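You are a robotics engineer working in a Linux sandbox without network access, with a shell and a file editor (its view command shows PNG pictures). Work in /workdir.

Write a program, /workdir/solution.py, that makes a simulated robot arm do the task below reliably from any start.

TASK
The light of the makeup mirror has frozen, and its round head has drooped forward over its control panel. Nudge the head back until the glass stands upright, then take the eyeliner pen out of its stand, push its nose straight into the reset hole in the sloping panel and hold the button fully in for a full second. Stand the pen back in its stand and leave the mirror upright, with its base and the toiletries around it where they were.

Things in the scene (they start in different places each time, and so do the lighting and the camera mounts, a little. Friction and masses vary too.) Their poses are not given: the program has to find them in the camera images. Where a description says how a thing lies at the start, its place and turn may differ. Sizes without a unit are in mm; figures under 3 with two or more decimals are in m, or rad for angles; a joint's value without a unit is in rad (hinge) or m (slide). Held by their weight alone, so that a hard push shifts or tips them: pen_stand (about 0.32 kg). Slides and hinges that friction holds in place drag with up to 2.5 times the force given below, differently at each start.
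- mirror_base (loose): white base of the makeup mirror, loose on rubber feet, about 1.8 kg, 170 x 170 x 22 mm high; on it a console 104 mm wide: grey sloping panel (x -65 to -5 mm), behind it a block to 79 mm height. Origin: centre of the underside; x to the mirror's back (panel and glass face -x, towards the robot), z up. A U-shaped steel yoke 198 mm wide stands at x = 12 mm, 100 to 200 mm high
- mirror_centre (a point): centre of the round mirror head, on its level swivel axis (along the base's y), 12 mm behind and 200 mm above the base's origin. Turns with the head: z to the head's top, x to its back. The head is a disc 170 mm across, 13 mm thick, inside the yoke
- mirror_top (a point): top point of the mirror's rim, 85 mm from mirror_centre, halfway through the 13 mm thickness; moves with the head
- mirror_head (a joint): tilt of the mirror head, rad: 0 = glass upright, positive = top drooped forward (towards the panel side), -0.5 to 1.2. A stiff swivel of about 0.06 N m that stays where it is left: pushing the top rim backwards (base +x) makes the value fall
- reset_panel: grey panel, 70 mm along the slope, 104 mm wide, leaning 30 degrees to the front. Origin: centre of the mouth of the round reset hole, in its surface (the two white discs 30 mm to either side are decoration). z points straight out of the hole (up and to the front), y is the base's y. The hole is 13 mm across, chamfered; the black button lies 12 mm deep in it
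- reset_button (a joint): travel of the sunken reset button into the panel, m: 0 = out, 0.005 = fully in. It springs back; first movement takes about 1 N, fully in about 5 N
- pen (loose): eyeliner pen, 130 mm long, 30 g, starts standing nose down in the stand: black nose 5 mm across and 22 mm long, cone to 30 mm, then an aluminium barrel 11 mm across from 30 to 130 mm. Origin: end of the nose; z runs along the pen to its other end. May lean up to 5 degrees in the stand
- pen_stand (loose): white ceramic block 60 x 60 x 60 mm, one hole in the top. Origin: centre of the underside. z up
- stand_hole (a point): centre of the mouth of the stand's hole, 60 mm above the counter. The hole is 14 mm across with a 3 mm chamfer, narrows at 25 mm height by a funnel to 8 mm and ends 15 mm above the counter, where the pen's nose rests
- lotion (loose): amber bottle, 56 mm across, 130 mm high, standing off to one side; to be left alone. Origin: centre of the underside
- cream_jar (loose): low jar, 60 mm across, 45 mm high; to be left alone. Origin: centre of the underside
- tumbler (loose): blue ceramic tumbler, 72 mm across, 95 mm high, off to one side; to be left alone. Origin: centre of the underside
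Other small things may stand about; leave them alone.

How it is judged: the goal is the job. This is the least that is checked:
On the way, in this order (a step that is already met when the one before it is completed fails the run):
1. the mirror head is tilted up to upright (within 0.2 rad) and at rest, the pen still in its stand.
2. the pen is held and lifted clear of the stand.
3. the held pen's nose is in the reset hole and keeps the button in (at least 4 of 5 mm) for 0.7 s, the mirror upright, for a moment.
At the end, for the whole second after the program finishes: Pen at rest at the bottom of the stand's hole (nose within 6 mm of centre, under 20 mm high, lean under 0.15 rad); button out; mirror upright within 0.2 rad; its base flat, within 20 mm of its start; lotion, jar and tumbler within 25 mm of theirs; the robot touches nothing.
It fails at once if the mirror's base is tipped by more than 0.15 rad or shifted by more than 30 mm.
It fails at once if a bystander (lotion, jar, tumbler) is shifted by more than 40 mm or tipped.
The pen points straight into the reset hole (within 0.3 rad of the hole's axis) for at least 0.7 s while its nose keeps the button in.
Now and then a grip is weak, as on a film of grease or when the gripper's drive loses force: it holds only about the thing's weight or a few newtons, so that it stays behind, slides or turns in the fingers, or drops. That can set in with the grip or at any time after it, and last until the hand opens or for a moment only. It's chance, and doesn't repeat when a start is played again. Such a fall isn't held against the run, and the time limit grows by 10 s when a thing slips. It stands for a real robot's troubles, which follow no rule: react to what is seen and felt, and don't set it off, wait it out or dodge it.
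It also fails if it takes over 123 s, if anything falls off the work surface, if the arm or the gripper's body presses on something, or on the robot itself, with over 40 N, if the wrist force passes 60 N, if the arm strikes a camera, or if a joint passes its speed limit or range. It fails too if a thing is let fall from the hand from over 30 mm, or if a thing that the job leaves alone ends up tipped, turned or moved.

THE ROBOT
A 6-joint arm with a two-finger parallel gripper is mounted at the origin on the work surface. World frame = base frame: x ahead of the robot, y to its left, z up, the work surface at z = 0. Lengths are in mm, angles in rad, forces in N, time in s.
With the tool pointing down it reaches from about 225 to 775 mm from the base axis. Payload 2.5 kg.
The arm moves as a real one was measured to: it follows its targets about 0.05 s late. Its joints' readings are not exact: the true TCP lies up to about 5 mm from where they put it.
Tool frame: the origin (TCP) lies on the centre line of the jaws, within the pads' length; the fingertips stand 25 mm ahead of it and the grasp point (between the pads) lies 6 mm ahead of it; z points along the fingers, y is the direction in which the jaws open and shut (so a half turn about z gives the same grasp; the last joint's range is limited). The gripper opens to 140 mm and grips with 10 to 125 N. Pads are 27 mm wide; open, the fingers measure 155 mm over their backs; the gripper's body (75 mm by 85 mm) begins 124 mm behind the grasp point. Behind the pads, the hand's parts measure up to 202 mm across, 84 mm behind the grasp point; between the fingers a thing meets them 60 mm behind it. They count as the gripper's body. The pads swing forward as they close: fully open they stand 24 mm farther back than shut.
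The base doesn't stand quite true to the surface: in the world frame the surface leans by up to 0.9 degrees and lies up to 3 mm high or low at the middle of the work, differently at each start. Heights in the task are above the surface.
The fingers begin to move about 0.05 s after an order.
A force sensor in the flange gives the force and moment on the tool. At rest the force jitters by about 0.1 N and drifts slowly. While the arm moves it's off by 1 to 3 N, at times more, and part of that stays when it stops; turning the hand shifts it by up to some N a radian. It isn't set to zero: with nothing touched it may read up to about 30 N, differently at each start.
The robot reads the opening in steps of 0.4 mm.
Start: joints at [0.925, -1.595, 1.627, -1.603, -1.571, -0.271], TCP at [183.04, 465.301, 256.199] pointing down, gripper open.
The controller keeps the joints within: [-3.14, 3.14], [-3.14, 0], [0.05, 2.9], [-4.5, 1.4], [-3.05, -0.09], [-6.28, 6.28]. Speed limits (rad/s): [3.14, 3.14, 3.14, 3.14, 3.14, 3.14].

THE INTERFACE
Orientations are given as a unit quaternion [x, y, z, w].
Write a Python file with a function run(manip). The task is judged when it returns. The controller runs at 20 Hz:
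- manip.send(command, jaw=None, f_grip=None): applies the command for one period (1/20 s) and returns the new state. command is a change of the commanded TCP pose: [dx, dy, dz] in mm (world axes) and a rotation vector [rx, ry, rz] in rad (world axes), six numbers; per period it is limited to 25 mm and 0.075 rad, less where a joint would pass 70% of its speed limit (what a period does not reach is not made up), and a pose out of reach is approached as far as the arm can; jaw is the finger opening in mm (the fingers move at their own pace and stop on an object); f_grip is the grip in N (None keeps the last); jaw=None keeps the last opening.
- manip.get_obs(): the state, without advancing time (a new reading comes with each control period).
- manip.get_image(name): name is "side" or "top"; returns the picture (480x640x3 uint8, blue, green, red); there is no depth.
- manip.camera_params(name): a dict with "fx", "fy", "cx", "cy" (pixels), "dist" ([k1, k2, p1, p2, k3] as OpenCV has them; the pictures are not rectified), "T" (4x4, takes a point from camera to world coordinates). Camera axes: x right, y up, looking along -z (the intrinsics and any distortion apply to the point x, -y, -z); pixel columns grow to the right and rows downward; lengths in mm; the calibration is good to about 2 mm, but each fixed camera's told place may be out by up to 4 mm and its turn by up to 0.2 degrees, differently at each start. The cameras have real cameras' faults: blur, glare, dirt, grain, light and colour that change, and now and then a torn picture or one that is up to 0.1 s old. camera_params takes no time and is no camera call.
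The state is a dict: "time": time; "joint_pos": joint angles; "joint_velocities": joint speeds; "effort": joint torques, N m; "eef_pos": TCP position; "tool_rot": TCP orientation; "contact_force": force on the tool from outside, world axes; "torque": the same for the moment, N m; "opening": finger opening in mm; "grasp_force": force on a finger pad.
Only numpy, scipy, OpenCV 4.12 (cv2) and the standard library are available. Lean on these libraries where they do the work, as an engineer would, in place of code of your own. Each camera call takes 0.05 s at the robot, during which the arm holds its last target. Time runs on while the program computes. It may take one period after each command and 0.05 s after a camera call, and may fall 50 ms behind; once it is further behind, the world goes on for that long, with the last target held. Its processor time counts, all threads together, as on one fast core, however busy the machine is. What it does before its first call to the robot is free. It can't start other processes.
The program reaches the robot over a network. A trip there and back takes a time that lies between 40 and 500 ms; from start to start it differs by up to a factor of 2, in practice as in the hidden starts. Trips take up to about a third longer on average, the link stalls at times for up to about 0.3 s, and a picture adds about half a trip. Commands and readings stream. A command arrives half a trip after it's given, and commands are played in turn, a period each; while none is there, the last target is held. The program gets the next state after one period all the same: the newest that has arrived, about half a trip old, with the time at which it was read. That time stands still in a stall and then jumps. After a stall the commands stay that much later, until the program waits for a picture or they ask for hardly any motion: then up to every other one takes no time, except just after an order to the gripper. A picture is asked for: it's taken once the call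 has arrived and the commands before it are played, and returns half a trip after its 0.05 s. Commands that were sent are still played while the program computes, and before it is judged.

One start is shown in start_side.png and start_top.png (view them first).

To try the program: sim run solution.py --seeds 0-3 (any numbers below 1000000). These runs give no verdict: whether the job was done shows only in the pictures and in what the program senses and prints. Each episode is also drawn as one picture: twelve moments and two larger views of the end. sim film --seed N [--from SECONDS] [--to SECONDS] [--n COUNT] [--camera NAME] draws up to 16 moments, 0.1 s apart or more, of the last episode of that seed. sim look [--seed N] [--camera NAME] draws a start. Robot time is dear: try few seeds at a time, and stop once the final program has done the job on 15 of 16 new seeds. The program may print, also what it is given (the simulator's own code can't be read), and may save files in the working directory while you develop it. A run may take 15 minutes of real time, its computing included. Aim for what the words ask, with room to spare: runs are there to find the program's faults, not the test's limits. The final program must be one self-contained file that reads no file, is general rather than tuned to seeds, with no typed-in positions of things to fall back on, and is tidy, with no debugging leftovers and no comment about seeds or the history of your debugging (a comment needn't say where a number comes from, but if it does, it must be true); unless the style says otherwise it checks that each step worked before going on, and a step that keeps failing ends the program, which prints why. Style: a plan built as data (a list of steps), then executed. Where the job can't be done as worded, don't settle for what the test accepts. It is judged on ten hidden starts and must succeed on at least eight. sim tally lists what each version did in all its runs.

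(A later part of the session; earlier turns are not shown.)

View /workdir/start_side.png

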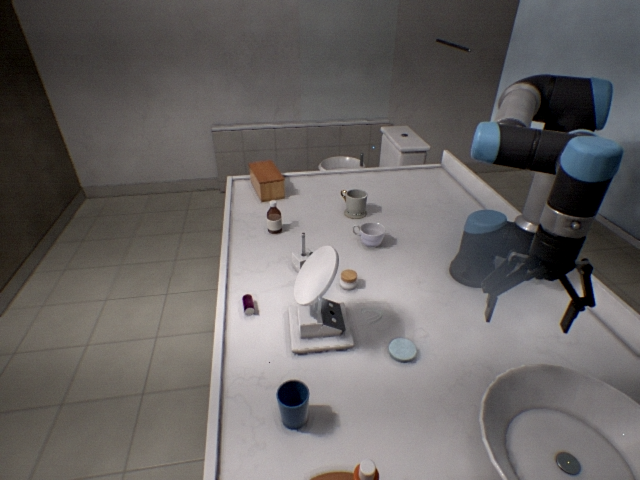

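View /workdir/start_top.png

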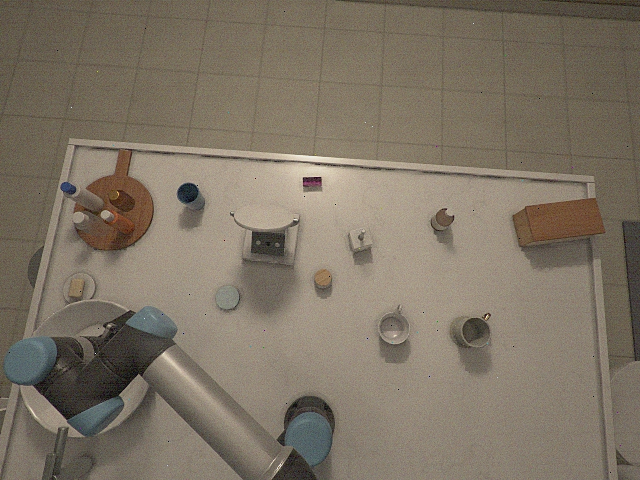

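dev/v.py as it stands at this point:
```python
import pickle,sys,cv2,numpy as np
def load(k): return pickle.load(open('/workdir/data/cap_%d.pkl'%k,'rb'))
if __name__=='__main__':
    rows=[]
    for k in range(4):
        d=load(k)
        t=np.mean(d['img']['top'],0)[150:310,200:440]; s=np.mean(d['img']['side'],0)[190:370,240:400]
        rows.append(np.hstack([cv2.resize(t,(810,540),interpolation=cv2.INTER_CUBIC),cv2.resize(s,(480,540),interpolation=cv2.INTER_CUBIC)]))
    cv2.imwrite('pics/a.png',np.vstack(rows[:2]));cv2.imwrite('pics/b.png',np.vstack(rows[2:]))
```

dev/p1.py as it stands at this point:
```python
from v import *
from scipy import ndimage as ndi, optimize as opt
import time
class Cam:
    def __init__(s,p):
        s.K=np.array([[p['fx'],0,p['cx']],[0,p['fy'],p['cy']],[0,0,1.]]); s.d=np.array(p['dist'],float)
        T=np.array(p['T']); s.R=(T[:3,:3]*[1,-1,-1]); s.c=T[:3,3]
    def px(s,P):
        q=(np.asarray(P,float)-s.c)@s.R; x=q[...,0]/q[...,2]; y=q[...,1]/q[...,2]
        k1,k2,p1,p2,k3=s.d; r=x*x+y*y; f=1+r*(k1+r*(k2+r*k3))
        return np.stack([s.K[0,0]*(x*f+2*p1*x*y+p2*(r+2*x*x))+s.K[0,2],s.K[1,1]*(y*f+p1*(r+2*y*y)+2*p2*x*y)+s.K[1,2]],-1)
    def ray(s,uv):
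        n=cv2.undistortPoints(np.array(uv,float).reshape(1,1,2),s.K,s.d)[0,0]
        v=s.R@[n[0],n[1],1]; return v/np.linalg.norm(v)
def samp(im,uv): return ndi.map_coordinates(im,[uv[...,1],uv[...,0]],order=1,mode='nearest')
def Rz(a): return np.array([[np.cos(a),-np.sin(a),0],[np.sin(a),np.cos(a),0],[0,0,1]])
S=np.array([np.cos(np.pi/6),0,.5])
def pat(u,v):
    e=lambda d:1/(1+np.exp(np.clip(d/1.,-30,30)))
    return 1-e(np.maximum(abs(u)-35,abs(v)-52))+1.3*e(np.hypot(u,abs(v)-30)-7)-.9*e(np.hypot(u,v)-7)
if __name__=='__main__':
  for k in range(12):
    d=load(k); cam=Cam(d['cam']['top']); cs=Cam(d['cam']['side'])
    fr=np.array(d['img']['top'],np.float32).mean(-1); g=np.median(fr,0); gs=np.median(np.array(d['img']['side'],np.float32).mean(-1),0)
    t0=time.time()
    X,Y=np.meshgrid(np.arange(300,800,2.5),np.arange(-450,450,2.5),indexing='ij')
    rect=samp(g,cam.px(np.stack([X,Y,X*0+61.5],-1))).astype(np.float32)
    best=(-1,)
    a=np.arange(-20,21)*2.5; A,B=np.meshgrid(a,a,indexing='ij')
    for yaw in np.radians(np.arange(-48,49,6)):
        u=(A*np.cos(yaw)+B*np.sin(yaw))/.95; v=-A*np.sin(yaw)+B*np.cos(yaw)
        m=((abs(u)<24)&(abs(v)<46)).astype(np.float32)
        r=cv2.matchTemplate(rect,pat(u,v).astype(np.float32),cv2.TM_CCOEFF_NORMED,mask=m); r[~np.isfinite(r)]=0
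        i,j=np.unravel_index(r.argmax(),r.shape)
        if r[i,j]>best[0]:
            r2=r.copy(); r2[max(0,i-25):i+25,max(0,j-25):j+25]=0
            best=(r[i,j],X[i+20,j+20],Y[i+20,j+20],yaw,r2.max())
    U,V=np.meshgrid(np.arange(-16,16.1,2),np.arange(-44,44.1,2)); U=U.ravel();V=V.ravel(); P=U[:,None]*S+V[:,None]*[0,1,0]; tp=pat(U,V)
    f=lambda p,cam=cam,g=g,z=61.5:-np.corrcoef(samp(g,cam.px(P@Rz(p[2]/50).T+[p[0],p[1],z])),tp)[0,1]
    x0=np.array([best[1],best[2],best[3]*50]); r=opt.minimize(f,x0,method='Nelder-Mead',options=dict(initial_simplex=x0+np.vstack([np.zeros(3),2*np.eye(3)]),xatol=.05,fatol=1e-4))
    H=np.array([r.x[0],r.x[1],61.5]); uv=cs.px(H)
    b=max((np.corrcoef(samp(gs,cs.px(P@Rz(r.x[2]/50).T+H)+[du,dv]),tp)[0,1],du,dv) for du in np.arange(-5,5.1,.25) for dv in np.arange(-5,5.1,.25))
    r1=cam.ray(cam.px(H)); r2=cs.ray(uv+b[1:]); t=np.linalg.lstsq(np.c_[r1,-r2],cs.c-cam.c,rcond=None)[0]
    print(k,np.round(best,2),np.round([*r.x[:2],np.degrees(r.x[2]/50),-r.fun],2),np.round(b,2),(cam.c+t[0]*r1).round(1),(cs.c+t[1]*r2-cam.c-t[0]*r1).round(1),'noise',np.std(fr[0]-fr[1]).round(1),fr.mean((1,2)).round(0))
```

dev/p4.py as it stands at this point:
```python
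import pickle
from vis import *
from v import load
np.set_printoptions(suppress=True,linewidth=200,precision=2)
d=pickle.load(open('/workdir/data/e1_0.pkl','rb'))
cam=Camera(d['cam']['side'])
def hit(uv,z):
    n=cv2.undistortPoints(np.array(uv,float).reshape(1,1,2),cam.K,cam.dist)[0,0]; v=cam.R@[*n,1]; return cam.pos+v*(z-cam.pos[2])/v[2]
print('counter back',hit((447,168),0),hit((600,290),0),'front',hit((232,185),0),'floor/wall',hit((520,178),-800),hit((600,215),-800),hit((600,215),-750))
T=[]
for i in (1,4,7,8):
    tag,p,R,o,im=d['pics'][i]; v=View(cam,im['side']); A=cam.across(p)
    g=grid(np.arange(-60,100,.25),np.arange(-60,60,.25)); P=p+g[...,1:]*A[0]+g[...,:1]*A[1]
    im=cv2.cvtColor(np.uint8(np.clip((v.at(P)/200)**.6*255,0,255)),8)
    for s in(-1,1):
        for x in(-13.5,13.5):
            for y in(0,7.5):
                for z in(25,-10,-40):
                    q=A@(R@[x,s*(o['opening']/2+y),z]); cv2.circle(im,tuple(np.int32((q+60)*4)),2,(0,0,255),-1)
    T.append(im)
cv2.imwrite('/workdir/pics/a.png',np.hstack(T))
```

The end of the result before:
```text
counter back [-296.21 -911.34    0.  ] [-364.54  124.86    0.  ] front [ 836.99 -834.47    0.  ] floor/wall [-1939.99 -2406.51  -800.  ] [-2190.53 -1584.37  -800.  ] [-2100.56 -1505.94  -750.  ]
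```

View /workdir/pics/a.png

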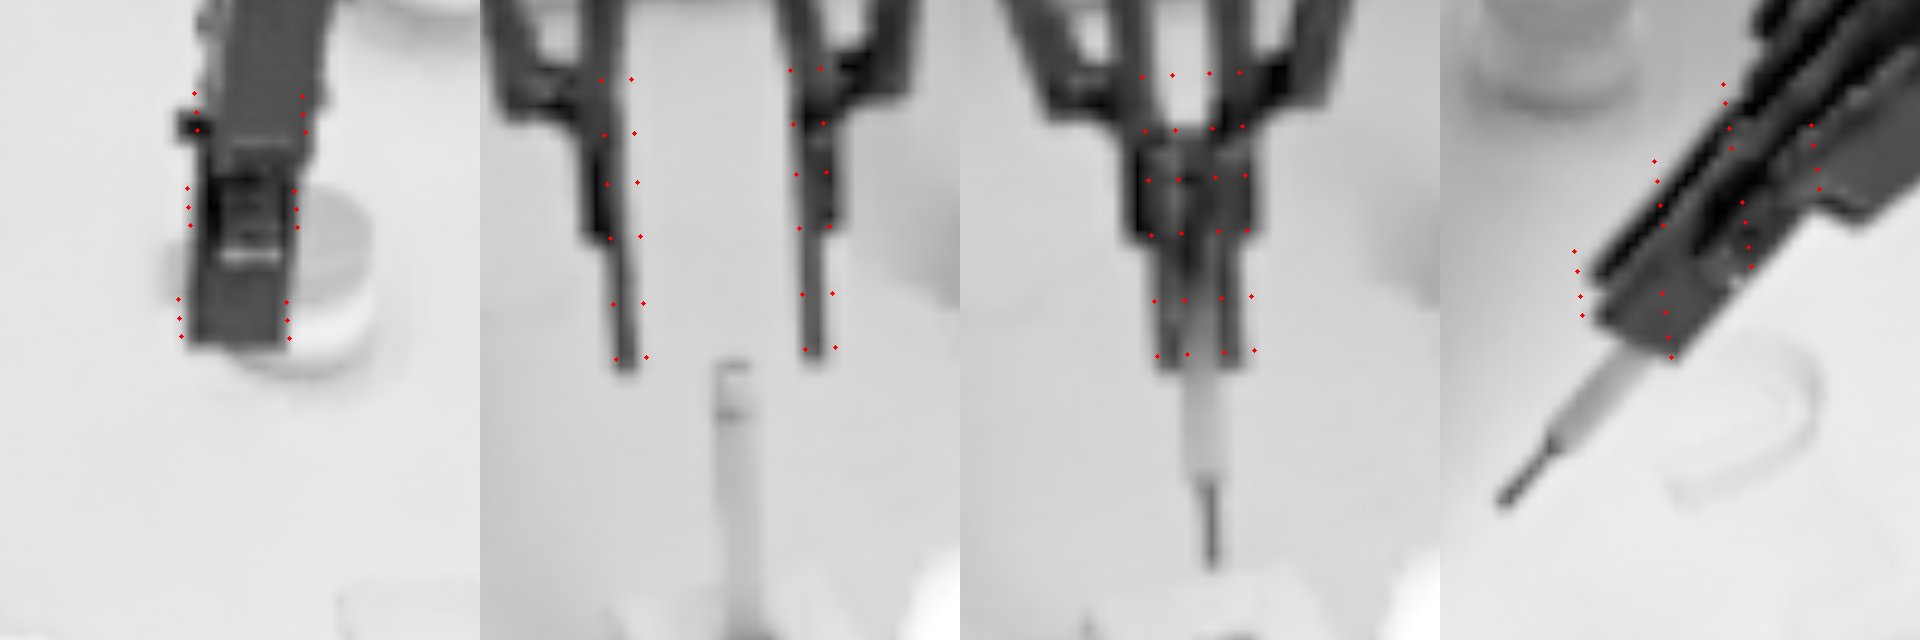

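```bash
cd /workdir; cat > solution.py <<'E'
"""Right the makeup mirror, press its reset button with the eyeliner pen, put the pen back.

Lengths are in mm, angles in rad, forces in N. The job is the list PLAN at the end of the file.
"""
from collections import Counter, deque, namedtuple

import cv2
import numpy as np
from scipy import ndimage, optimize
from scipy.spatial.transform import Rotation

X, Y, Z = np.eye(3)
RATE = 20

# The mirror, in the frame of its base.
SLOPE = np.radians(30)
HOLE = np.array([-35., 0., 61.])
UPHILL = np.array([np.cos(SLOPE), 0., np.sin(SLOPE)])
OUT_OF_HOLE = np.cross(UPHILL, Y)
SWIVEL = np.array([12., 0., 200.])
HEAD_RADIUS, HEAD_HALF_THICKNESS, YOKE_RADIUS = 85., 6.5, 104.
TILT_RANGE = (-.5, 1.2)
BUTTON_DEPTH, BUTTON_TRAVEL = 12., 5.

# The pen, its stand and the hand.
PEN_LENGTH, STAND_HEIGHT, STAND_HOLE_DEPTH = 130., 60., 45.
FINGERTIP, PAD_HALF_WIDTH = 25., 13.5
PEN_REACH = 100.            # from the TCP to the end of the nose in a normal grip
PEN_OPENING = (6., 14.)     # finger openings that mean the barrel is between the pads
GRIP = 60.

# Clear of everything: the TCP above the mirror, the pen's nose above the toiletries,
# and the mirror-frame x of a lane that passes in front of the mirror.
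OVER_MIRROR, OVER_TOILETRIES, LANE = 340., 150., -150.

UPRIGHT = .08               # tilt of the head that is accepted as upright
HOLD_TIME = 1.3             # s with the button against its stop


class Failure(Exception):
    """A step did not work; it may be tried again."""


class Slipped(Failure):
    """The pen is still in the hand, but the grip is not to be trusted."""


class Lost(Failure):
    """The pen is not in the hand."""


# ---------------------------------------------------------------- geometry and fitting

def turn(rotvec):
    return Rotation.from_rotvec(rotvec).as_matrix()


def unit(v):
    return v / np.linalg.norm(v, axis=-1, keepdims=True)


def span(first, last, step):
    return np.arange(first, last + step / 2, step, dtype=float)


def grid(*axes):
    return np.stack(np.meshgrid(*axes, indexing="ij"), -1)


def combinations(*axes):
    return grid(*axes).reshape(-1, len(axes))


def heading(angle):
    return np.stack([np.cos(angle), np.sin(angle), 0 * angle], -1)


def pointing_down(yaw, tilt=0.):
    """Tool orientation with its x towards `yaw` and the fingers swung that way by `tilt`."""
    return turn(yaw * Z) @ turn(-tilt * Y) @ np.diag([1., -1., -1.])


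def inside(distance, softness=1.):
    """Blurred indicator of a shape, from the signed distance to its outline."""
    return .5 - .5 * np.tanh(distance / (2 * softness))


def correlation(a, b):
    a, b = a - a.mean(-1, keepdims=True), b - b.mean(-1, keepdims=True)
    return (a * b).sum(-1) / np.sqrt((a * a).sum(-1) * (b * b).sum(-1) + 1e-9)


def best_fit(score, candidates, step):
    """Refine the best of the candidate parameter rows; `score` rates many rows at once."""
    candidates = np.atleast_2d(candidates)
    start, n = candidates[np.argmax(score(candidates))], candidates.shape[1]
    fit = optimize.minimize(lambda u: -score((start + u * step)[None])[0], np.zeros(n), method="Nelder-Mead",
                            options=dict(initial_simplex=np.vstack([np.zeros(n), np.eye(n)]), xatol=.03, fatol=1e-3))
    return start + fit.x * step, -fit.fun


# ---------------------------------------------------------------- cameras

class Camera:
    def __init__(self, params):
        self.K = np.array([[params["fx"], 0, params["cx"]], [0, params["fy"], params["cy"]], [0, 0, 1.]])
        self.dist = np.array(params["dist"], float)
        T = np.array(params["T"], float)
        self.rot, self.pos = T[:3, :3] * [1, -1, -1], T[:3, 3]

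    def pixel(self, points):
        """As cv2.projectPoints, but for arrays of any shape and without its costly Jacobian."""
        q = (points - self.pos) @ self.rot
        x, y = q[..., 0] / q[..., 2], q[..., 1] / q[..., 2]
        k1, k2, p1, p2, k3 = self.dist
        r = x * x + y * y
        f = 1 + r * (k1 + r * (k2 + r * k3))
        u = x * f + 2 * p1 * x * y + p2 * (r + 2 * x * x)
        v = y * f + p1 * (r + 2 * y * y) + 2 * p2 * x * y
        return np.stack([self.K[0, 0] * u + self.K[0, 2], self.K[1, 1] * v + self.K[1, 2]], -1)

    def across(self, point):
        """Two unit vectors across the line of sight to `point`; in the side view the first is level."""
        ray = unit(point - self.pos)
        first = unit(np.cross(ray, Z if abs(ray[2]) < .8 else X))
        return np.array([first, np.cross(ray, first)])

    def sighting(self, point, axes=2):
        """Record a point as seen from here, in a form that stays valid when the camera is registered."""
        return self, self.across(point)[:axes], point - self.pos


def triangulate(sightings, height):
    """The point that best agrees with the sightings and, loosely, with an expected height."""
    rows = [.25 * Z[None]] + [axes for _, axes, _ in sightings]
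    values = [[.25 * height]] + [axes @ (camera.pos + ray) for camera, axes, ray in sightings]
    return np.linalg.lstsq(np.vstack(rows), np.concatenate(values), rcond=None)[0]


class View:
    """Grey picture (mean 100) from the median of three frames, so free of tears, without dead pixels."""

    def __init__(self, camera, frames):
        self.camera = camera
        a, b, c = [np.float32(frame) * np.float32(100 / frame.mean()) for frame in frames]
        image = np.maximum(np.minimum(a, b), np.minimum(np.maximum(a, b), c))
        ring = np.uint8([[1, 1, 1], [1, 0, 1], [1, 1, 1]])
        dead = (image < cv2.erode(image, ring) - 25) | (image > cv2.dilate(image, ring) + 25)
        self.grey = cv2.transform(np.where(dead, cv2.medianBlur(image, 3), image), np.ones((1, 3)) / 3)

    def at(self, points):
        uv = self.camera.pixel(points)
        return ndimage.map_coordinates(self.grey, [uv[..., 1], uv[..., 0]], order=1, mode="nearest")

    def clutter(self, point):
        """How dark or uneven the background behind a point is: 0 for bare counter."""
        patch = self.at(point + combinations(*[span(-24, 24, 4)] * 2) @ self.camera.across(point))
        dark, bright = np.percentile(patch, [3, 90])
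        return 1 - dark / max(bright, 100.)


# ---------------------------------------------------------------- finding things

def counter_plan(step, height):
    """Level grid over the work area in front of the robot."""
    return grid(span(280, 800, step), span(-450, 450, step), [height])[:, :, 0]


def panel_pattern(uphill, sideways):
    discs, hole = np.hypot(uphill, abs(sideways) - 30) - 7, np.hypot(uphill, sideways) - 7
    return 1.3 * inside(discs) - .9 * inside(hole) - inside(np.maximum(abs(uphill) - 35, abs(sideways) - 52))


def find_panel(top):
    """The reset hole and the yaw of the mirror, from the hole and the two discs seen from above."""
    step, half = 3., 15
    plan = counter_plan(step, HOLE[2])
    flat, patch = top.at(plan), grid(*[span(-half, half, 1) * step] * 2)
    found = []
    for yaw in np.radians(span(-48, 48, 8)):
        u, v = np.moveaxis(patch @ turn(yaw * Z)[:2, :2], -1, 0)
        match = cv2.matchTemplate(flat, np.float32(panel_pattern(u, v)), cv2.TM_CCOEFF_NORMED,
                                  mask=np.float32((abs(u) < 24) & (abs(v) < 46)))
        column, row = cv2.minMaxLoc(np.nan_to_num(match, posinf=0))[3]
        found.append([*plan[row + half, column + half, :2], yaw])
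    uv = combinations(span(-18, 18, 2), span(-44, 44, 2))
    points, pattern = uv @ [UPHILL, Y], panel_pattern(*uv.T)

    def score(poses):
        return [correlation(top.at(points @ turn(yaw * Z).T + [x, y, HOLE[2]]), pattern) for x, y, yaw in poses]

    (x, y, yaw), quality = best_fit(score, found, [2, 2, .04])
    if quality < .6:
        raise Failure("the reset panel is not to be seen")
    return np.array([x, y, HOLE[2]]), yaw


def behind_head(points, eye):
    """Which points the upright head and its yoke hide from the eye (all in the mirror's frame)."""
    hidden = np.zeros(points.shape[:-1], bool)
    for x in SWIVEL[0] + np.array([-10., 0., 10.]):
        t = (x - points[..., :1]) / (eye[0] - points[..., :1])
        crossing = points + t * (eye - points)
        hidden |= (t[..., 0] > 0) & (np.linalg.norm((crossing - SWIVEL)[..., 1:], axis=-1) < YOKE_RADIUS + 3)
    return hidden


def find_panel_from_side(side, mirror):
    """The reset hole as the side camera sees it, or None."""
    uv = combinations(span(-20, 20, 2), span(-46, 46, 2))
    points = HOLE + uv @ [UPHILL, Y]
    seen = ~behind_head(points, mirror.local(side.camera.pos))
    if seen.mean() < .25:
        return None
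    points, pattern = mirror.world(points[seen]), panel_pattern(*uv[seen].T)
    hole = mirror.world(HOLE)
    axes = side.camera.across(hole)
    shift, quality = best_fit(lambda s: correlation(side.at(points + (s @ axes)[:, None]), pattern),
                              combinations(*[span(-9, 9, 1.5)] * 2), 1.)
    return hole + shift @ axes if quality > .55 else None


def measure_tilt(views, mirror):
    """Tilt of the head at which its rims lie best on edges in the pictures."""
    tilts = span(TILT_RANGE[0], TILT_RANGE[1], .01)
    angles = span(0, 357.5, 2.5) * np.pi / 180
    radial = np.outer(np.cos(angles), Y) + np.outer(np.sin(angles), Z)
    rot = np.swapaxes(mirror.rot @ turn(-np.outer(tilts, Y)), 1, 2)
    radial, along, back = radial @ rot, np.cross(X, radial) @ rot, rot[:, :1]
    total = np.zeros(len(tilts))
    for view in views:
        for face in (-1, 1):
            rim = mirror.world(SWIVEL) + (HEAD_RADIUS - 1) * radial + face * HEAD_HALF_THICKNESS * back
            to_eye = unit(view.camera.pos - rim)
            seen = (face * (back * to_eye).sum(-1) > 0) | ((radial * to_eye).sum(-1) > 0)
            normal = 2.5 * unit(np.cross(along, to_eye))
            edge = np.tanh((view.at(rim + normal) - view.at(rim - normal)) / 10) * seen
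            total += abs(edge.reshape(len(tilts), -1, 8).mean(-1)).sum(-1)
    return tilts[ndimage.gaussian_filter1d(total, 1.5).argmax()]


def find_standing_pen(side, mouth, heights):
    """The barrel as a dark upright stripe over `mouth`: its foot, its lean per mm of height, a quality."""
    level = side.camera.across(mouth)[0]

    def score(lines):
        axis = mouth + heights[:, None] * Z + (lines[:, :1] + lines[:, 1:] * heights)[..., None] * level
        left, right, *barrel = [side.at(axis + d * level) for d in (-10, 10, -3.5, 0, 3.5)]
        barrel = np.mean(barrel, 0)
        return (np.tanh((left - barrel) / 25) + np.tanh((right - barrel) / 25)
                - .5 * abs(np.tanh((left - right) / 25))).mean(-1), np.tanh((np.minimum(left, right) - barrel) / 6).mean(-1)

    (offset, lean), _ = best_fit(lambda lines: score(lines)[0],
                                 combinations(span(-12, 12, 1.5), span(-.08, .08, .02)), [1, .01])
    return mouth + offset * level, lean * level, score(np.array([[offset, lean]]))[1][0]


def fit_stand_top(top, centre):
    """Centre of the stand's square top and dark hole near `centre`, and how distinct the square is."""
    along, around = span(-24, 24, 4)[:, None], heading(np.radians(span(0, 345, 15)))

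    def edges(poses):
        normals = heading(poses[:, 2:] + np.arange(4) * np.pi / 2)[:, :, None]
        line = centre + (poses[:, :2] @ [X, Y])[:, None, None] + 29.5 * normals + along * np.cross(Z, normals)
        return abs(np.tanh((top.at(line - 2 * normals) - top.at(line + 2 * normals)) / contrast).mean(-1)).mean(-1)

    def score(poses):
        middle = centre + (poses[:, :2] @ [X, Y])[:, None]
        rim = top.at(middle + 11.5 * around) - top.at(middle + 7 * around)
        return edges(poses) + np.tanh(rim / (3 * contrast)).mean(-1)

    contrast = max(2., .25 * (np.median(top.at(centre + 18 * around)) - top.at(centre + 4 * around).mean()))
    pose, _ = best_fit(score, combinations(span(-4, 4, 2), span(-4, 4, 2), np.radians(span(0, 84, 6))), [1, 1, .04])
    return centre + pose[:2] @ [X, Y], edges(pose[None])[0]


def find_stand(top, side, mirror):
    """The mouth of the stand's hole: a dark spot in a square, with the pen standing over it."""
    plan = counter_plan(2., STAND_HEIGHT)
    flat = cv2.GaussianBlur(top.at(plan), (0, 0), 1.5)
    shifts = np.round(9 * heading(np.radians(span(0, 330, 30)))[:, :2]).astype(int)
    ring = np.sort([np.roll(flat, shift, (0, 1)) for shift in shifts], 0)
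    spot = (ring[2] - flat) / (ring[9] - ring[2] + 3)
    spot[np.abs(mirror.local(plan)[..., :2]).max(-1) < 115] = 0
    found = []
    for _ in range(12):
        _, darkness, _, (column, row) = cv2.minMaxLoc(spot)
        cv2.circle(spot, (column, row), 12, 0, -1)
        mouth, square = fit_stand_top(top, plan[row, column])
        stripe = find_standing_pen(side, mouth, span(15, 79, 4))[2]
        found.append((min(darkness, 3) / 3 * square ** 2 * (.2 + max(stripe, 0)), mouth))
    quality, mouth = max(found, key=lambda f: f[0])
    if quality < .05:
        raise Failure("the pen stand is not to be seen")
    return mouth


def find_fingers(view, pos, rot, opening):
    """How far from their reported place the black fingertips appear, and the quality of the match."""
    tip, half, reach = pos + FINGERTIP * rot[:, 2], 45, 18
    eye, axes = view.camera.pos, view.camera.across(tip)
    ray = unit(tip - eye)

    def silhouette(boxes):
        image = np.zeros((4 * (2 * half + 1),) * 2, np.float32)
        for half_width, (inner, outer), heights in boxes:
            for side in (-1, 1):
                ys = side * (opening / 2 + np.array([inner, outer]))
                corners = pos + combinations([-half_width, half_width], ys, heights) @ rot.T - eye
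                flat = (corners * ((tip - eye) @ ray / (corners @ ray))[:, None]) @ axes.T
                outline = np.int32(np.round(((flat + half) * 4 + 1.5) * 16))
                cv2.fillConvexPoly(image, cv2.convexHull(outline), 1., shift=4)
        return cv2.resize(image, None, fx=.25, fy=.25, interpolation=cv2.INTER_AREA)

    blades = [(PAD_HALF_WIDTH - .5, (0, 6.5), (-40, FINGERTIP))]
    backs = [(8, (6, 12), (-42, -9)), (PAD_HALF_WIDTH, (3, 33), (-90, -42))]
    dark = cv2.GaussianBlur(silhouette(blades + backs), (0, 0), 1.7)
    ends = silhouette([(PAD_HALF_WIDTH, (0, 6.5), (0, FINGERTIP))])
    near = cv2.dilate(ends, cv2.getStructuringElement(cv2.MORPH_ELLIPSE, (15, 15))) > .5
    points, pattern = tip + (np.argwhere(near)[::3, ::-1] - half) @ axes, -dark[near][::3]
    shift, quality = best_fit(lambda s: correlation(view.at(points + (s @ axes)[:, None]), pattern),
                              combinations(*[span(-reach, reach, 2)] * 2), 1.)
    return shift @ axes, quality


def pen_profile(along, across):
    """Blurred silhouettes of the black nose and of the barrel; `along` runs from the end of the nose."""
    radius = np.interp(along, [22, 30], [2.5, 5.5])
    body = (inside(across - radius) - inside(across + radius)) * inside(-along)
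    return body * inside(along - 29), body * inside(29 - along)


class Hold(namedtuple("Hold", "offset lean reach")):
    """The pen in the plane of the pads: it crosses the TCP's level `offset` along the tool's x,
    points `lean` from the tool's z towards its x, and its nose ends `reach` further on."""

    @property
    def axis(self):
        return turn(self.lean * Y) @ Z

    @property
    def nose(self):
        return self.offset * X + self.reach * self.axis

    def tool_pose(self, nose, rot):
        """Tool pose that puts the nose at `nose`, the pen pointing along the z of `rot`."""
        rot = rot @ turn(-self.lean * Y)
        return nose - rot @ self.nose, rot


def find_held_pen(side, pos, rot):
    """How the pen lies in the fingers, and the quality of the match."""
    to_eye = unit(side.camera.pos - pos - PEN_REACH * rot[:, 2])

    def sample(holds, model):
        axis = np.outer(np.sin(holds[:, 1]), rot[:, 0]) + np.outer(np.cos(holds[:, 1]), rot[:, 2])
        nose = pos + holds[:, :1] * rot[:, 0] + holds[:, 2:] * axis
        return side.at(nose[:, None] + model @ np.stack([-axis, unit(np.cross(axis, to_eye))], 1))

    def rough(holds):
        model = combinations(span(-9, 43, 4), span(-9, 9, 3))
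        nose, barrel = pen_profile(*model.T)
        return correlation(sample(holds, model), -nose - .3 * barrel)

    holds = combinations(span(-15, 15, 2.5), span(-.6, .6, .03), span(64, 136, 4))
    hold, _ = best_fit(rough, holds, [1, .01, 1])
    model = combinations(span(-9, max(40, hold[2] - 42), 1.5), span(-10, 10, 1.25))
    background = np.linalg.qr(np.c_[np.ones(len(model)), model])[0]
    shapes = np.linalg.qr(np.c_[background, np.transpose(pen_profile(*model.T))])[0][:, 3:]

    def fine(holds):
        grey = sample(holds, model)
        grey = grey - grey @ background @ background.T
        return np.linalg.norm(grey @ shapes, axis=1) / (np.linalg.norm(grey, axis=1) + 1e-6)

    hold, quality = best_fit(fine, hold, [1, .01, 1])
    return Hold(*hold), quality


# ---------------------------------------------------------------- the arm

class Arm:
    """Streams commands and keeps track of the commanded pose."""

    def __init__(self, manip):
        self.manip = manip
        self.obs = manip.get_obs()
        self.forces = deque([self.obs["contact_force"]], 6)
        self.pos, self.rot = self.measured()

    def measured(self):
        return np.array(self.obs["eef_pos"]), Rotation.from_quat(self.obs["tool_rot"]).as_matrix()

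    def force(self, samples=6):
        return np.mean(list(self.forces)[-samples:], 0)

    def tick(self, pos=None, rot=None, **hand):
        pos, rot = self.pos if pos is None else pos, self.rot if rot is None else rot
        self.obs = self.manip.send([*(pos - self.pos), *Rotation.from_matrix(rot @ self.rot.T).as_rotvec()], **hand)
        self.pos, self.rot = pos, rot
        self.forces.append(self.obs["contact_force"])

    def wait(self, seconds, **hand):
        for _ in range(round(seconds * RATE)):
            self.tick(**hand)

    @staticmethod
    def ease(seconds):
        u = np.linspace(0, 1, int(seconds * RATE) + 2)[1:]
        return u * u * (3 - 2 * u)

    def move(self, pos, rot=None, speed=300., **hand):
        start, start_rot = self.pos, self.rot
        swing = Rotation.from_matrix((start_rot if rot is None else rot) @ start_rot.T).as_rotvec()
        way = np.linalg.norm(pos - start)
        for u in self.ease(max(1.5 * way / speed, 1.5 * np.linalg.norm(swing), np.sqrt(way / 150))):
            self.tick(start + u * (pos - start), turn(u * swing) @ start_rot, **hand)

    def arrived(self):
        """Wait for the readings to catch up with the commands."""
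        for _ in range(int(1.5 * RATE)):
            if np.linalg.norm(self.measured()[0] - self.pos) < .3:
                return True
            self.tick()
        return False

    def settle(self):
        """Come to rest in free space, making up for whatever the controller cut from the commands."""
        if not self.arrived():
            goal = self.pos, self.rot
            self.pos, self.rot = self.measured()
            self.move(*goal, speed=50.)
            if not self.arrived():
                raise Failure("the arm does not get to its target")
        self.wait(.3)

    def feel(self, direction, way, zero, limit, lead):
        """Advance by up to `way`; True as soon as the resistance passes `limit`.

        The command is never more than `lead` ahead of the last reading, which bounds the force of
        a hard contact however slow the link is. The hand gives way to forces from the side.
        """
        start = self.pos
        for _ in range(int((way / lead + 2) * RATE)):
            force = self.force(2) - zero
            if -force @ direction > limit:
                return True
            reached, sent = (self.measured()[0] - start) @ direction, (self.pos - start) @ direction
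            if reached > way - .5:
                break
            sideways = force - (force @ direction) * direction
            give = unit(sideways + 1e-9) * np.clip(.01 * (np.linalg.norm(sideways) - 2), 0, .05)
            self.tick(self.pos + give + direction * np.clip(min(reached + lead, way) - sent, 0, lead / 7))
        return False

    def set_jaw(self, opening):
        """Open or close gently and wait for the fingers to be seen at rest."""
        for jaw in np.linspace(self.obs["opening"], opening, 14):
            self.tick(jaw=jaw, f_grip=GRIP)
        self.wait(.8)

    def holds_pen(self):
        return PEN_OPENING[0] < self.obs["opening"] < PEN_OPENING[1]


# ---------------------------------------------------------------- the job

class Frame(namedtuple("Frame", "origin rot")):
    def world(self, points):
        return self.origin + np.asarray(points) @ self.rot.T

    def local(self, points):
        return (points - self.origin) @ self.rot


class Job:
    """What is known about the scene, and the steps that act on it."""

    def __init__(self, manip):
        self.manip, self.arm = manip, Arm(manip)
        self.cameras = {name: Camera(manip.camera_params(name)) for name in ("top", "side")}
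        self.bare = {}                                  # views without the hand over the work
        self.hole_sightings, self.stand_sightings = {}, {}
        self.yaw, self.tilt, self.push_bias = 0., TILT_RANGE[1], 0.
        self.pen_lean, self.hold = np.zeros(3), None
        self.misses = 0

    @property
    def mirror(self):
        rot = turn(self.yaw * Z)
        return Frame(triangulate(self.hole_sightings.values(), HOLE[2]) - rot @ HOLE, rot)

    @property
    def stand(self):
        return triangulate(self.stand_sightings.values(), self.mirror.origin[2] + STAND_HEIGHT)

    def look(self, name):
        self.arm.wait(.2)
        return View(self.cameras[name], [self.manip.get_image(name) for _ in range(3)])

    def register(self, view):
        """Shift a camera so that it sees the fingertips where the robot reports them."""
        shift, quality = find_fingers(view, self.arm.pos, self.arm.rot, self.manip.get_obs()["opening"])
        if quality < .75:
            raise Failure("the fingertips are not to be seen")
        view.camera.pos = view.camera.pos - shift

    def clearest(self, spots, ideal, cameras):
        """The spot near `ideal` that the cameras see past the mirror and against a plain background."""
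        eye, swivel = self.cameras["side"].pos, self.mirror.world(SWIVEL)

        def cost(spot):
            hidden = (np.linalg.norm(np.cross(swivel - spot, unit(eye - spot))) < YOKE_RADIUS + 20
                      and (swivel - spot) @ (eye - spot) > 0)
            return (hidden + sum(self.bare[name].clutter(spot) for name in cameras)
                    + np.linalg.norm(spot - ideal) / 800)

        return min(spots, key=cost)

    def fly(self, pos, rot, **hand):
        """Move the empty hand up, across above the mirror, and down."""
        arm = self.arm
        arm.move(np.r_[arm.pos[:2], max(arm.pos[2], OVER_MIRROR)])
        arm.move(np.r_[pos[:2], OVER_MIRROR], rot, **hand)
        arm.move(pos)

    def carry(self, nose, rot):
        """Bring the pen's nose to a place, passing in front of the mirror if it lies in between."""
        arm, mirror = self.arm, self.mirror
        start, goal = mirror.local(arm.pos + arm.rot @ self.hold.nose), mirror.local(nose)
        if abs(start[1] - goal[1]) > 100:
            arm.move(arm.pos + max(0., OVER_TOILETRIES - start[2]) * Z)
            for x, y, _ in (start, goal):
                way_point = mirror.world([LANE if x > LANE + 100 else x, y, OVER_TOILETRIES])
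                arm.move(*self.hold.tool_pose(way_point, rot))
        arm.move(*self.hold.tool_pose(nose, rot))
        arm.settle()
        if not arm.holds_pen():
            raise Lost("the pen fell from the hand")

    def inspect_pen(self, spots, ideal, rot):
        """Show the pen to the side camera and measure how it lies in the hand."""
        self.carry(self.clearest(spots, ideal, ["side"]), rot)
        side = self.look("side")
        self.register(side)
        hold, quality = find_held_pen(side, self.arm.pos, self.arm.rot)
        if quality < .7:
            raise Failure("the pen is not to be seen in the hand")
        self.hold = hold

    def survey(self):
        top, side = self.bare["top"], self.bare["side"] = self.look("top"), self.look("side")
        hole, self.yaw = find_panel(top)
        self.hole_sightings = {"top": top.camera.sighting(hole)}
        self.stand_sightings = {"top": top.camera.sighting(find_stand(top, side, self.mirror))}

    def register_cameras(self):
        arm, mirror = self.arm, self.mirror
        spots = mirror.world(combinations([LANE, LANE + 25], span(-150, 150, 25), [170., 200.]))
        rot = pointing_down(self.yaw, np.radians(35))
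        pos = self.clearest(spots, mirror.world(HOLE), self.cameras) - FINGERTIP * rot[:, 2]
        arm.move(pos + 70 * Z, rot, jaw=0., f_grip=GRIP)
        arm.move(pos)
        arm.settle()
        for name in self.cameras:
            self.register(self.look(name))

    def nudge_head(self):
        """Sweep the side of the shut fingers along the arc of the top rim, then stand back and look."""
        arm, mirror = self.arm, self.mirror
        side = np.sign(self.tilt)

        def against_rim(tilt):
            ahead = HEAD_RADIUS * np.sin(tilt) + side * (HEAD_HALF_THICKNESS * np.cos(tilt) + PAD_HALF_WIDTH)
            return mirror.world(SWIVEL - (ahead + self.push_bias) * X + HEAD_RADIUS * np.cos(tilt) * Z)

        first = self.tilt + side * .15
        start, rot = against_rim(first) - side * 15 * mirror.rot[:, 0], pointing_down(self.yaw)
        if side > 0 and mirror.local(arm.pos)[0] < LANE + 25:
            arm.move(mirror.world([LANE, 0, mirror.local(start)[2]]), rot, jaw=0.)
        else:
            self.fly(start, rot, jaw=0.)
        arm.move(against_rim(first), speed=100.)
        zero = arm.force()
        for u in arm.ease(1 + 2 * abs(first)):
            arm.tick(against_rim((1 - u) * first))
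            if np.linalg.norm(arm.force(2) - zero) > 12:
                arm.move(arm.pos - side * 20 * mirror.rot[:, 0])
                raise Failure("the head does not give way")
        arm.wait(.3)
        arm.move(arm.pos - side * 20 * mirror.rot[:, 0] + 10 * Z, speed=100.)
        self.stand_back()
        if abs(self.tilt) > UPRIGHT:
            self.push_bias -= .7 * HEAD_RADIUS * np.clip(self.tilt, -.15, .15) * (self.tilt * side > 0)
            raise Failure(f"the head is tilted by {self.tilt:.2f} rad")

    def stand_back(self):
        """Withdraw the empty hand towards the robot and take a fresh look at the mirror."""
        self.fly(300 * unit(self.mirror.origin * [1, 1, 0]) + OVER_MIRROR * Z, pointing_down(self.yaw))
        top, side = self.bare["top"], self.bare["side"] = self.look("top"), self.look("side")
        hole = find_panel_from_side(side, self.mirror)
        if hole is not None:
            self.hole_sightings["side"] = side.camera.sighting(hole)
        self.tilt = measure_tilt((top, side), self.mirror)

    def pen_in_stand(self):
        """Look for the pen over the stand in the last clear side view, and note its foot and lean."""
        side, mirror, mouth = self.bare["side"], self.mirror, self.stand
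        heights = span(7, 79, 3)
        seen = ~behind_head(mirror.local(mouth + heights[:, None] * Z), mirror.local(side.camera.pos))
        seen[-8:] = True
        foot, lean, quality = find_standing_pen(side, mouth, heights[seen])
        if quality < .3:
            return False
        if seen.mean() > .7:
            self.stand_sightings["side"], self.pen_lean = side.camera.sighting(foot, axes=1), lean
        return True

    def locate_pen(self):
        if not self.pen_in_stand():
            self.stand_back()
            raise Failure("the pen is not in its stand")

    def take_pen(self):
        arm, rot = self.arm, pointing_down(self.yaw)
        height = PEN_REACH - STAND_HOLE_DEPTH
        grip = self.stand + height * (Z + rot[:, 0] * (self.pen_lean @ rot[:, 0]))
        self.fly(grip + 75 * Z, rot, jaw=45.)
        arm.move(grip, speed=100.)
        arm.settle()
        arm.set_jaw(0.)
        if arm.holds_pen():
            self.hold = Hold(0., 0., PEN_REACH)
            arm.move(grip + (STAND_HOLE_DEPTH + 15) * Z, speed=70.)
            arm.settle()
        if not arm.holds_pen():
            arm.set_jaw(45.)
            raise Lost("the pen did not come with the hand")

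    def aim_pen(self):
        mirror = self.mirror
        spots = mirror.world(combinations(span(-140, -80, 20), span(-40, 80, 20), span(110, 170, 30)))
        self.inspect_pen(spots, mirror.world(HOLE), pointing_down(self.yaw, SLOPE))
        if abs(self.hold.offset) > 9 or abs(self.hold.lean) > .17 or abs(self.hold.reach - PEN_REACH) > 15:
            raise Slipped("the pen lies badly in the fingers")

    def press_button(self):
        arm, mirror = self.arm, self.mirror
        hole, inward, standoff = mirror.world(HOLE), -mirror.rot @ OUT_OF_HOLE, 7.
        aim = hole + mirror.rot @ (SEARCH[self.misses % len(SEARCH)] @ [UPHILL, Y])
        rot = pointing_down(self.yaw, SLOPE)

        def depth():
            pos, tool = arm.measured()
            return (pos + tool @ self.hold.nose - hole) @ inward

        if depth() < -40:
            arm.move(*self.hold.tool_pose(aim - 30 * inward, rot))
        self.carry(aim - standoff * inward, rot)
        zero, bottom = arm.force(), BUTTON_DEPTH + BUTTON_TRAVEL
        try:
            touched = arm.feel(inward, standoff + bottom + 4, zero, limit=3., lead=1.4)
            if touched and depth() < BUTTON_DEPTH - 5:
                self.misses += 1
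                raise Failure("the nose met the panel beside the hole")
            held_since = None
            for _ in range(4 * RATE):
                if (zero - arm.force(3)) @ inward < 7.:
                    held_since = None
                    if not arm.feel(inward, max(1., bottom + 5 - depth()), zero, limit=8., lead=.7):
                        break
                held_since = held_since or arm.obs["time"]
                if arm.obs["time"] - held_since >= HOLD_TIME:
                    return
                arm.tick()
            raise Slipped("the pen gave way before the button was held in")
        finally:
            arm.move(arm.pos - (max(depth(), 0.) + standoff + 2) * inward, speed=40.)

    def stand_pen(self):
        arm, rot = self.arm, pointing_down(self.yaw)
        if np.linalg.norm(arm.pos + arm.rot @ self.hold.nose - self.mirror.world(HOLE)) < 40:
            arm.move(arm.pos + 70 * self.mirror.rot @ OUT_OF_HOLE)
        spots = self.stand + combinations(span(-60, 30, 30), [0.], span(40, 130, 30))
        self.inspect_pen(spots, self.stand, rot)
        mouth = self.stand
        arm.move(*self.hold.tool_pose(mouth + 30 * Z, rot))
        self.carry(mouth + 8 * Z, rot)
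        zero = arm.force()
        touched = (arm.feel(-Z, STAND_HOLE_DEPTH, zero, limit=4., lead=2.8)
                   or arm.feel(-Z, 14., zero, limit=3., lead=1.4))
        pos, tool = arm.measured()
        if touched and (mouth - pos - tool @ self.hold.nose)[2] < STAND_HOLE_DEPTH - 10:
            arm.move(*self.hold.tool_pose(mouth + 30 * Z, rot), speed=50.)
            raise Failure("the pen does not go down into the stand")
        arm.move(pos + Z, speed=20.)
        arm.set_jaw(40.)
        arm.move(arm.pos - 70 * arm.rot[:, 2], speed=120.)
        self.hold = None

    def check_scene(self):
        self.stand_back()
        if abs(self.tilt) > 2 * UPRIGHT:
            raise Failure(f"the head is tilted by {self.tilt:.2f} rad")
        if not self.pen_in_stand():
            raise Lost("the pen is not in its stand")


# ---------------------------------------------------------------- the plan

# Where to try for the hole, as (uphill, sideways) from its estimated centre.
SEARCH = np.array([(0, 0), (0, 5.5), (0, -5.5), (4.8, 2.8), (-4.8, -2.8), (4.8, -2.8), (-4.8, 2.8)])

# `remedies` maps a kind of failure to the steps that go before the next try.
Step = namedtuple("Step", "name action tries remedies", defaults=(3, {}))

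LOOK = Step("look at the scene", Job.stand_back)
LOCATE = Step("find the pen", Job.locate_pen)
TAKE = Step("take the pen", Job.take_pen, 4, {Lost: [LOOK, LOCATE]})
STAND = Step("stand the pen in its stand", Job.stand_pen, 4)
AIM = Step("aim the pen", Job.aim_pen, 4, {Slipped: [STAND, LOOK, LOCATE, TAKE], Lost: [LOOK, LOCATE, TAKE]})

PLAN = [
    Step("find the mirror and the stand", Job.survey),
    Step("register the cameras", Job.register_cameras),
    Step("nudge the head upright", Job.nudge_head, 4),
    LOCATE,
    TAKE,
    AIM,
    Step("hold the reset button in", Job.press_button, len(SEARCH) + 2,
         {Slipped: [STAND, LOOK, LOCATE, TAKE, AIM], Lost: [LOOK, LOCATE, TAKE, AIM]}),
    STAND,
    Step("check the mirror and the pen", Job.check_scene),
]


def run(manip):
    job, queue, failures = Job(manip), deque(PLAN), Counter()
    while queue:
        step = queue.popleft()
        try:
            step.action(job)
            print(f"{job.arm.obs['time']:5.1f} s  {step.name}: done")
        except Failure as failure:
            print(f"{job.arm.obs['time']:5.1f} s  {step.name}: {failure}")
            failures[step.name] += 1
            if failures[step.name] >= step.tries:
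                print(f"Giving up: could not {step.name}, because {failure}.")
                return
            queue.extendleft(reversed([*step.remedies.get(type(failure), []), step]))
E
cat > dev/t0.py <<'E'
import sys,time; sys.path.insert(0,'/workdir')
from solution import *
import solution as S
from v import load
import pickle
np.set_printoptions(suppress=True,linewidth=200,precision=2)
for k in range(12):
    d=load(k); t=time.time(); top,side=[View(Camera(d['cam'][n]),d['img'][n][:3]) for n in('top','side')]; t1=time.time()
    h,yaw=find_panel(top); t2=time.time(); M=Frame(h-turn(yaw*Z)@HOLE,turn(yaw*Z)); st=find_stand(top,side,M); t3=time.time()
    print(k,h,round(yaw,2),st,fit_stand_top(top,st)[1].round(2),find_standing_pen(side,st,span(7,79,3)),'tilt',measure_tilt([top],M).round(2),measure_tilt([side],M).round(2),np.round([t1-t,t2-t1,t3-t2,time.time()-t3],2))
d=pickle.load(open('/workdir/data/e1_0.pkl','rb'))
for i in (1,3,4,7,8,9,11):
    tag,p,R,o,im=d['pics'][i]
    for n in ['side']+['top']*(tag in('view','near')):
        v=View(Camera(d['cam'][n]),(im[n]*2)[:3]); t=time.time(); s,q=find_fingers(v,p,R,o['opening']); print(tag,n,s,q.round(2),round(time.time()-t,2))
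        if n=='side' and tag in('view','near'): v.camera.pos=v.camera.pos-s; t=time.time(); print('  ',find_held_pen(v,p,R),time.time()-t)
    if tag=='back':
        h,yaw=d['info']['h'],d['info']['yaw'];M=Frame(h-turn(yaw*Z)@HOLE,turn(yaw*Z)); vs=[View(Camera(d['cam'][n]),(im[n]*2)[:3]) for n in('top','side')]
        print(find_panel_from_side(vs[1],M)-h,[measure_tilt([v],M) for v in vs])
E
python3 dev/t0.py
```

```text
0 [584.1  204.33  61.  ] -0.18 [ 656.59 -132.23   60.  ] 0.66 (array([ 653.46, -132.11,   60.  ]), array([-0.,  0.,  0.]), np.float32(0.9995128)) tilt 0.55 0.62 [0.1  1.29 1.8  0.17]
1 [ 569.66 -123.14   61.  ] 0.31 [549.83 219.04  60.  ] 0.69 (array([560.42, 216.81,  60.  ]), array([ 0.05, -0.01, -0.  ]), np.float32(0.67849576)) tilt 0.64 0.56 [0.23 0.95 0.98 0.09]
2 [ 506.65 -157.17   61.  ] 0.02 [527.44 161.91  60.  ] 0.52 (array([521.45, 162.93,  60.  ]), array([ 0.05, -0.01, -0.  ]), np.float32(0.9989133)) tilt 0.67 0.75 [0.04 1.   1.55 0.17]
3 [579.08 151.25  61.  ] -0.31 [ 663.11 -127.28   60.  ] 0.87 (array([ 664.95, -127.32,   60.  ]), array([-0.01,  0.  ,  0.  ]), np.float32(0.99999475)) tilt 0.71 0.71 [0.63 1.35 1.46 0.19]
4 [ 501.87 -188.6    61.  ] -0.14 [566.11 186.46  60.  ] 0.88 (array([568.82, 186.05,  60.  ]), array([-0.02,  0.  ,  0.  ]), np.float32(0.9970975)) tilt 0.69 0.67 [0.06 1.32 1.39 0.17]
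5 [572.63 223.06  61.  ] -0.21 [ 625.76 -121.97   60.  ] 0.79 (array([ 632.13, -122.53,   60.  ]), array([-0.01,  0.  ,  0.  ]), np.float32(0.99992937)) tilt 0.57 0.58 [0.08 1.29 1.53 0.18]
6 [566.72 157.13  61.  ] 0.01 [ 616.1  -165.71   60.  ] 0.77 (array([ 615.15, -165.63,   60.  ]), array([ 0.06, -0.01, -0.  ]), np.float32(0.98377883)) tilt 0.58 0.58 [0.09 1.36 1.32 0.18]
7 [ 549.32 -163.     61.  ] -0.27 [630.3  212.87  60.  ] 0.52 (array([630.86, 212.83,  60.  ]), array([ 0., -0., -0.]), np.float32(0.9999994)) tilt 0.59 0.62 [0.12 1.31 1.53 0.19]
8 [544.51 183.86  61.  ] 0.25 [ 586.36 -194.91   60.  ] 0.78 (array([ 587.34, -195.02,   60.  ]), array([-0.03,  0.  ,  0.  ]), np.float32(0.6968894)) tilt 0.5 0.49 [0.08 1.28 1.15 0.15]
9 [ 554.52 -187.09   61.  ] 0.03 [648.5  147.88  60.  ] 0.78 (array([651.26, 147.65,  60.  ]), array([-0.07,  0.01,  0.  ]), np.float32(0.8744172)) tilt 0.69 0.72 [0.12 1.31 1.51 0.16]
10 [577.58 114.12  61.  ] -0.38 [ 575.88 -146.75   60.  ] 0.9 (array([ 577.37, -146.94,   60.  ]), array([-0.,  0.,  0.]), np.float32(0.6250021)) tilt 0.5 0.53 [0.1  1.29 1.24 0.15]
11 [531.88 134.45  61.  ] -0.36 [ 548.07 -184.57   60.  ] 0.58 (array([ 558.27, -185.91,   60.  ]), array([-0.04,  0.01,  0.  ]), np.float32(0.56269133)) tilt 0.62 0.23 [0.29 1.13 1.43 0.17]
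pre side [ 0.19  2.72 -3.35] 0.96 0.16
back side [ 0.41  1.58 -2.43] 0.98 0.15
[-7.04 -2.56  3.56] [np.float64(-0.019999999999999574), np.float64(-0.18999999999999972)]
hover side [ 1.84  2.24 -3.8 ] 0.97 0.09
lifted side [ 1.83  2.06 -3.51] 0.68 0.08
view side [-0.97  2.28 -2.05] 0.97 0.12
   (Hold(offset=np.float64(-8.276246216623711), lean=np.float64(-0.010419477397377488), reach=np.float64(98.98788001502483)), np.float64(0.9856772369455304)) 1.686342716217041
view top [3.58 4.67 1.55] 0.88 0.08
near side [-0.6   2.64 -2.74] 0.96 0.08
   (Hold(offset=np.float64(5.808983231029105), lean=np.float64(-0.5374876292018698), reach=np.float64(171.28644160049816)), np.float64(0.8346596719182736)) 0.5409443378448486
near top [3.09 4.93 1.7 ] 0.74 0.07
ret side [ 1.81  2.37 -3.95] 0.7 0.07
```

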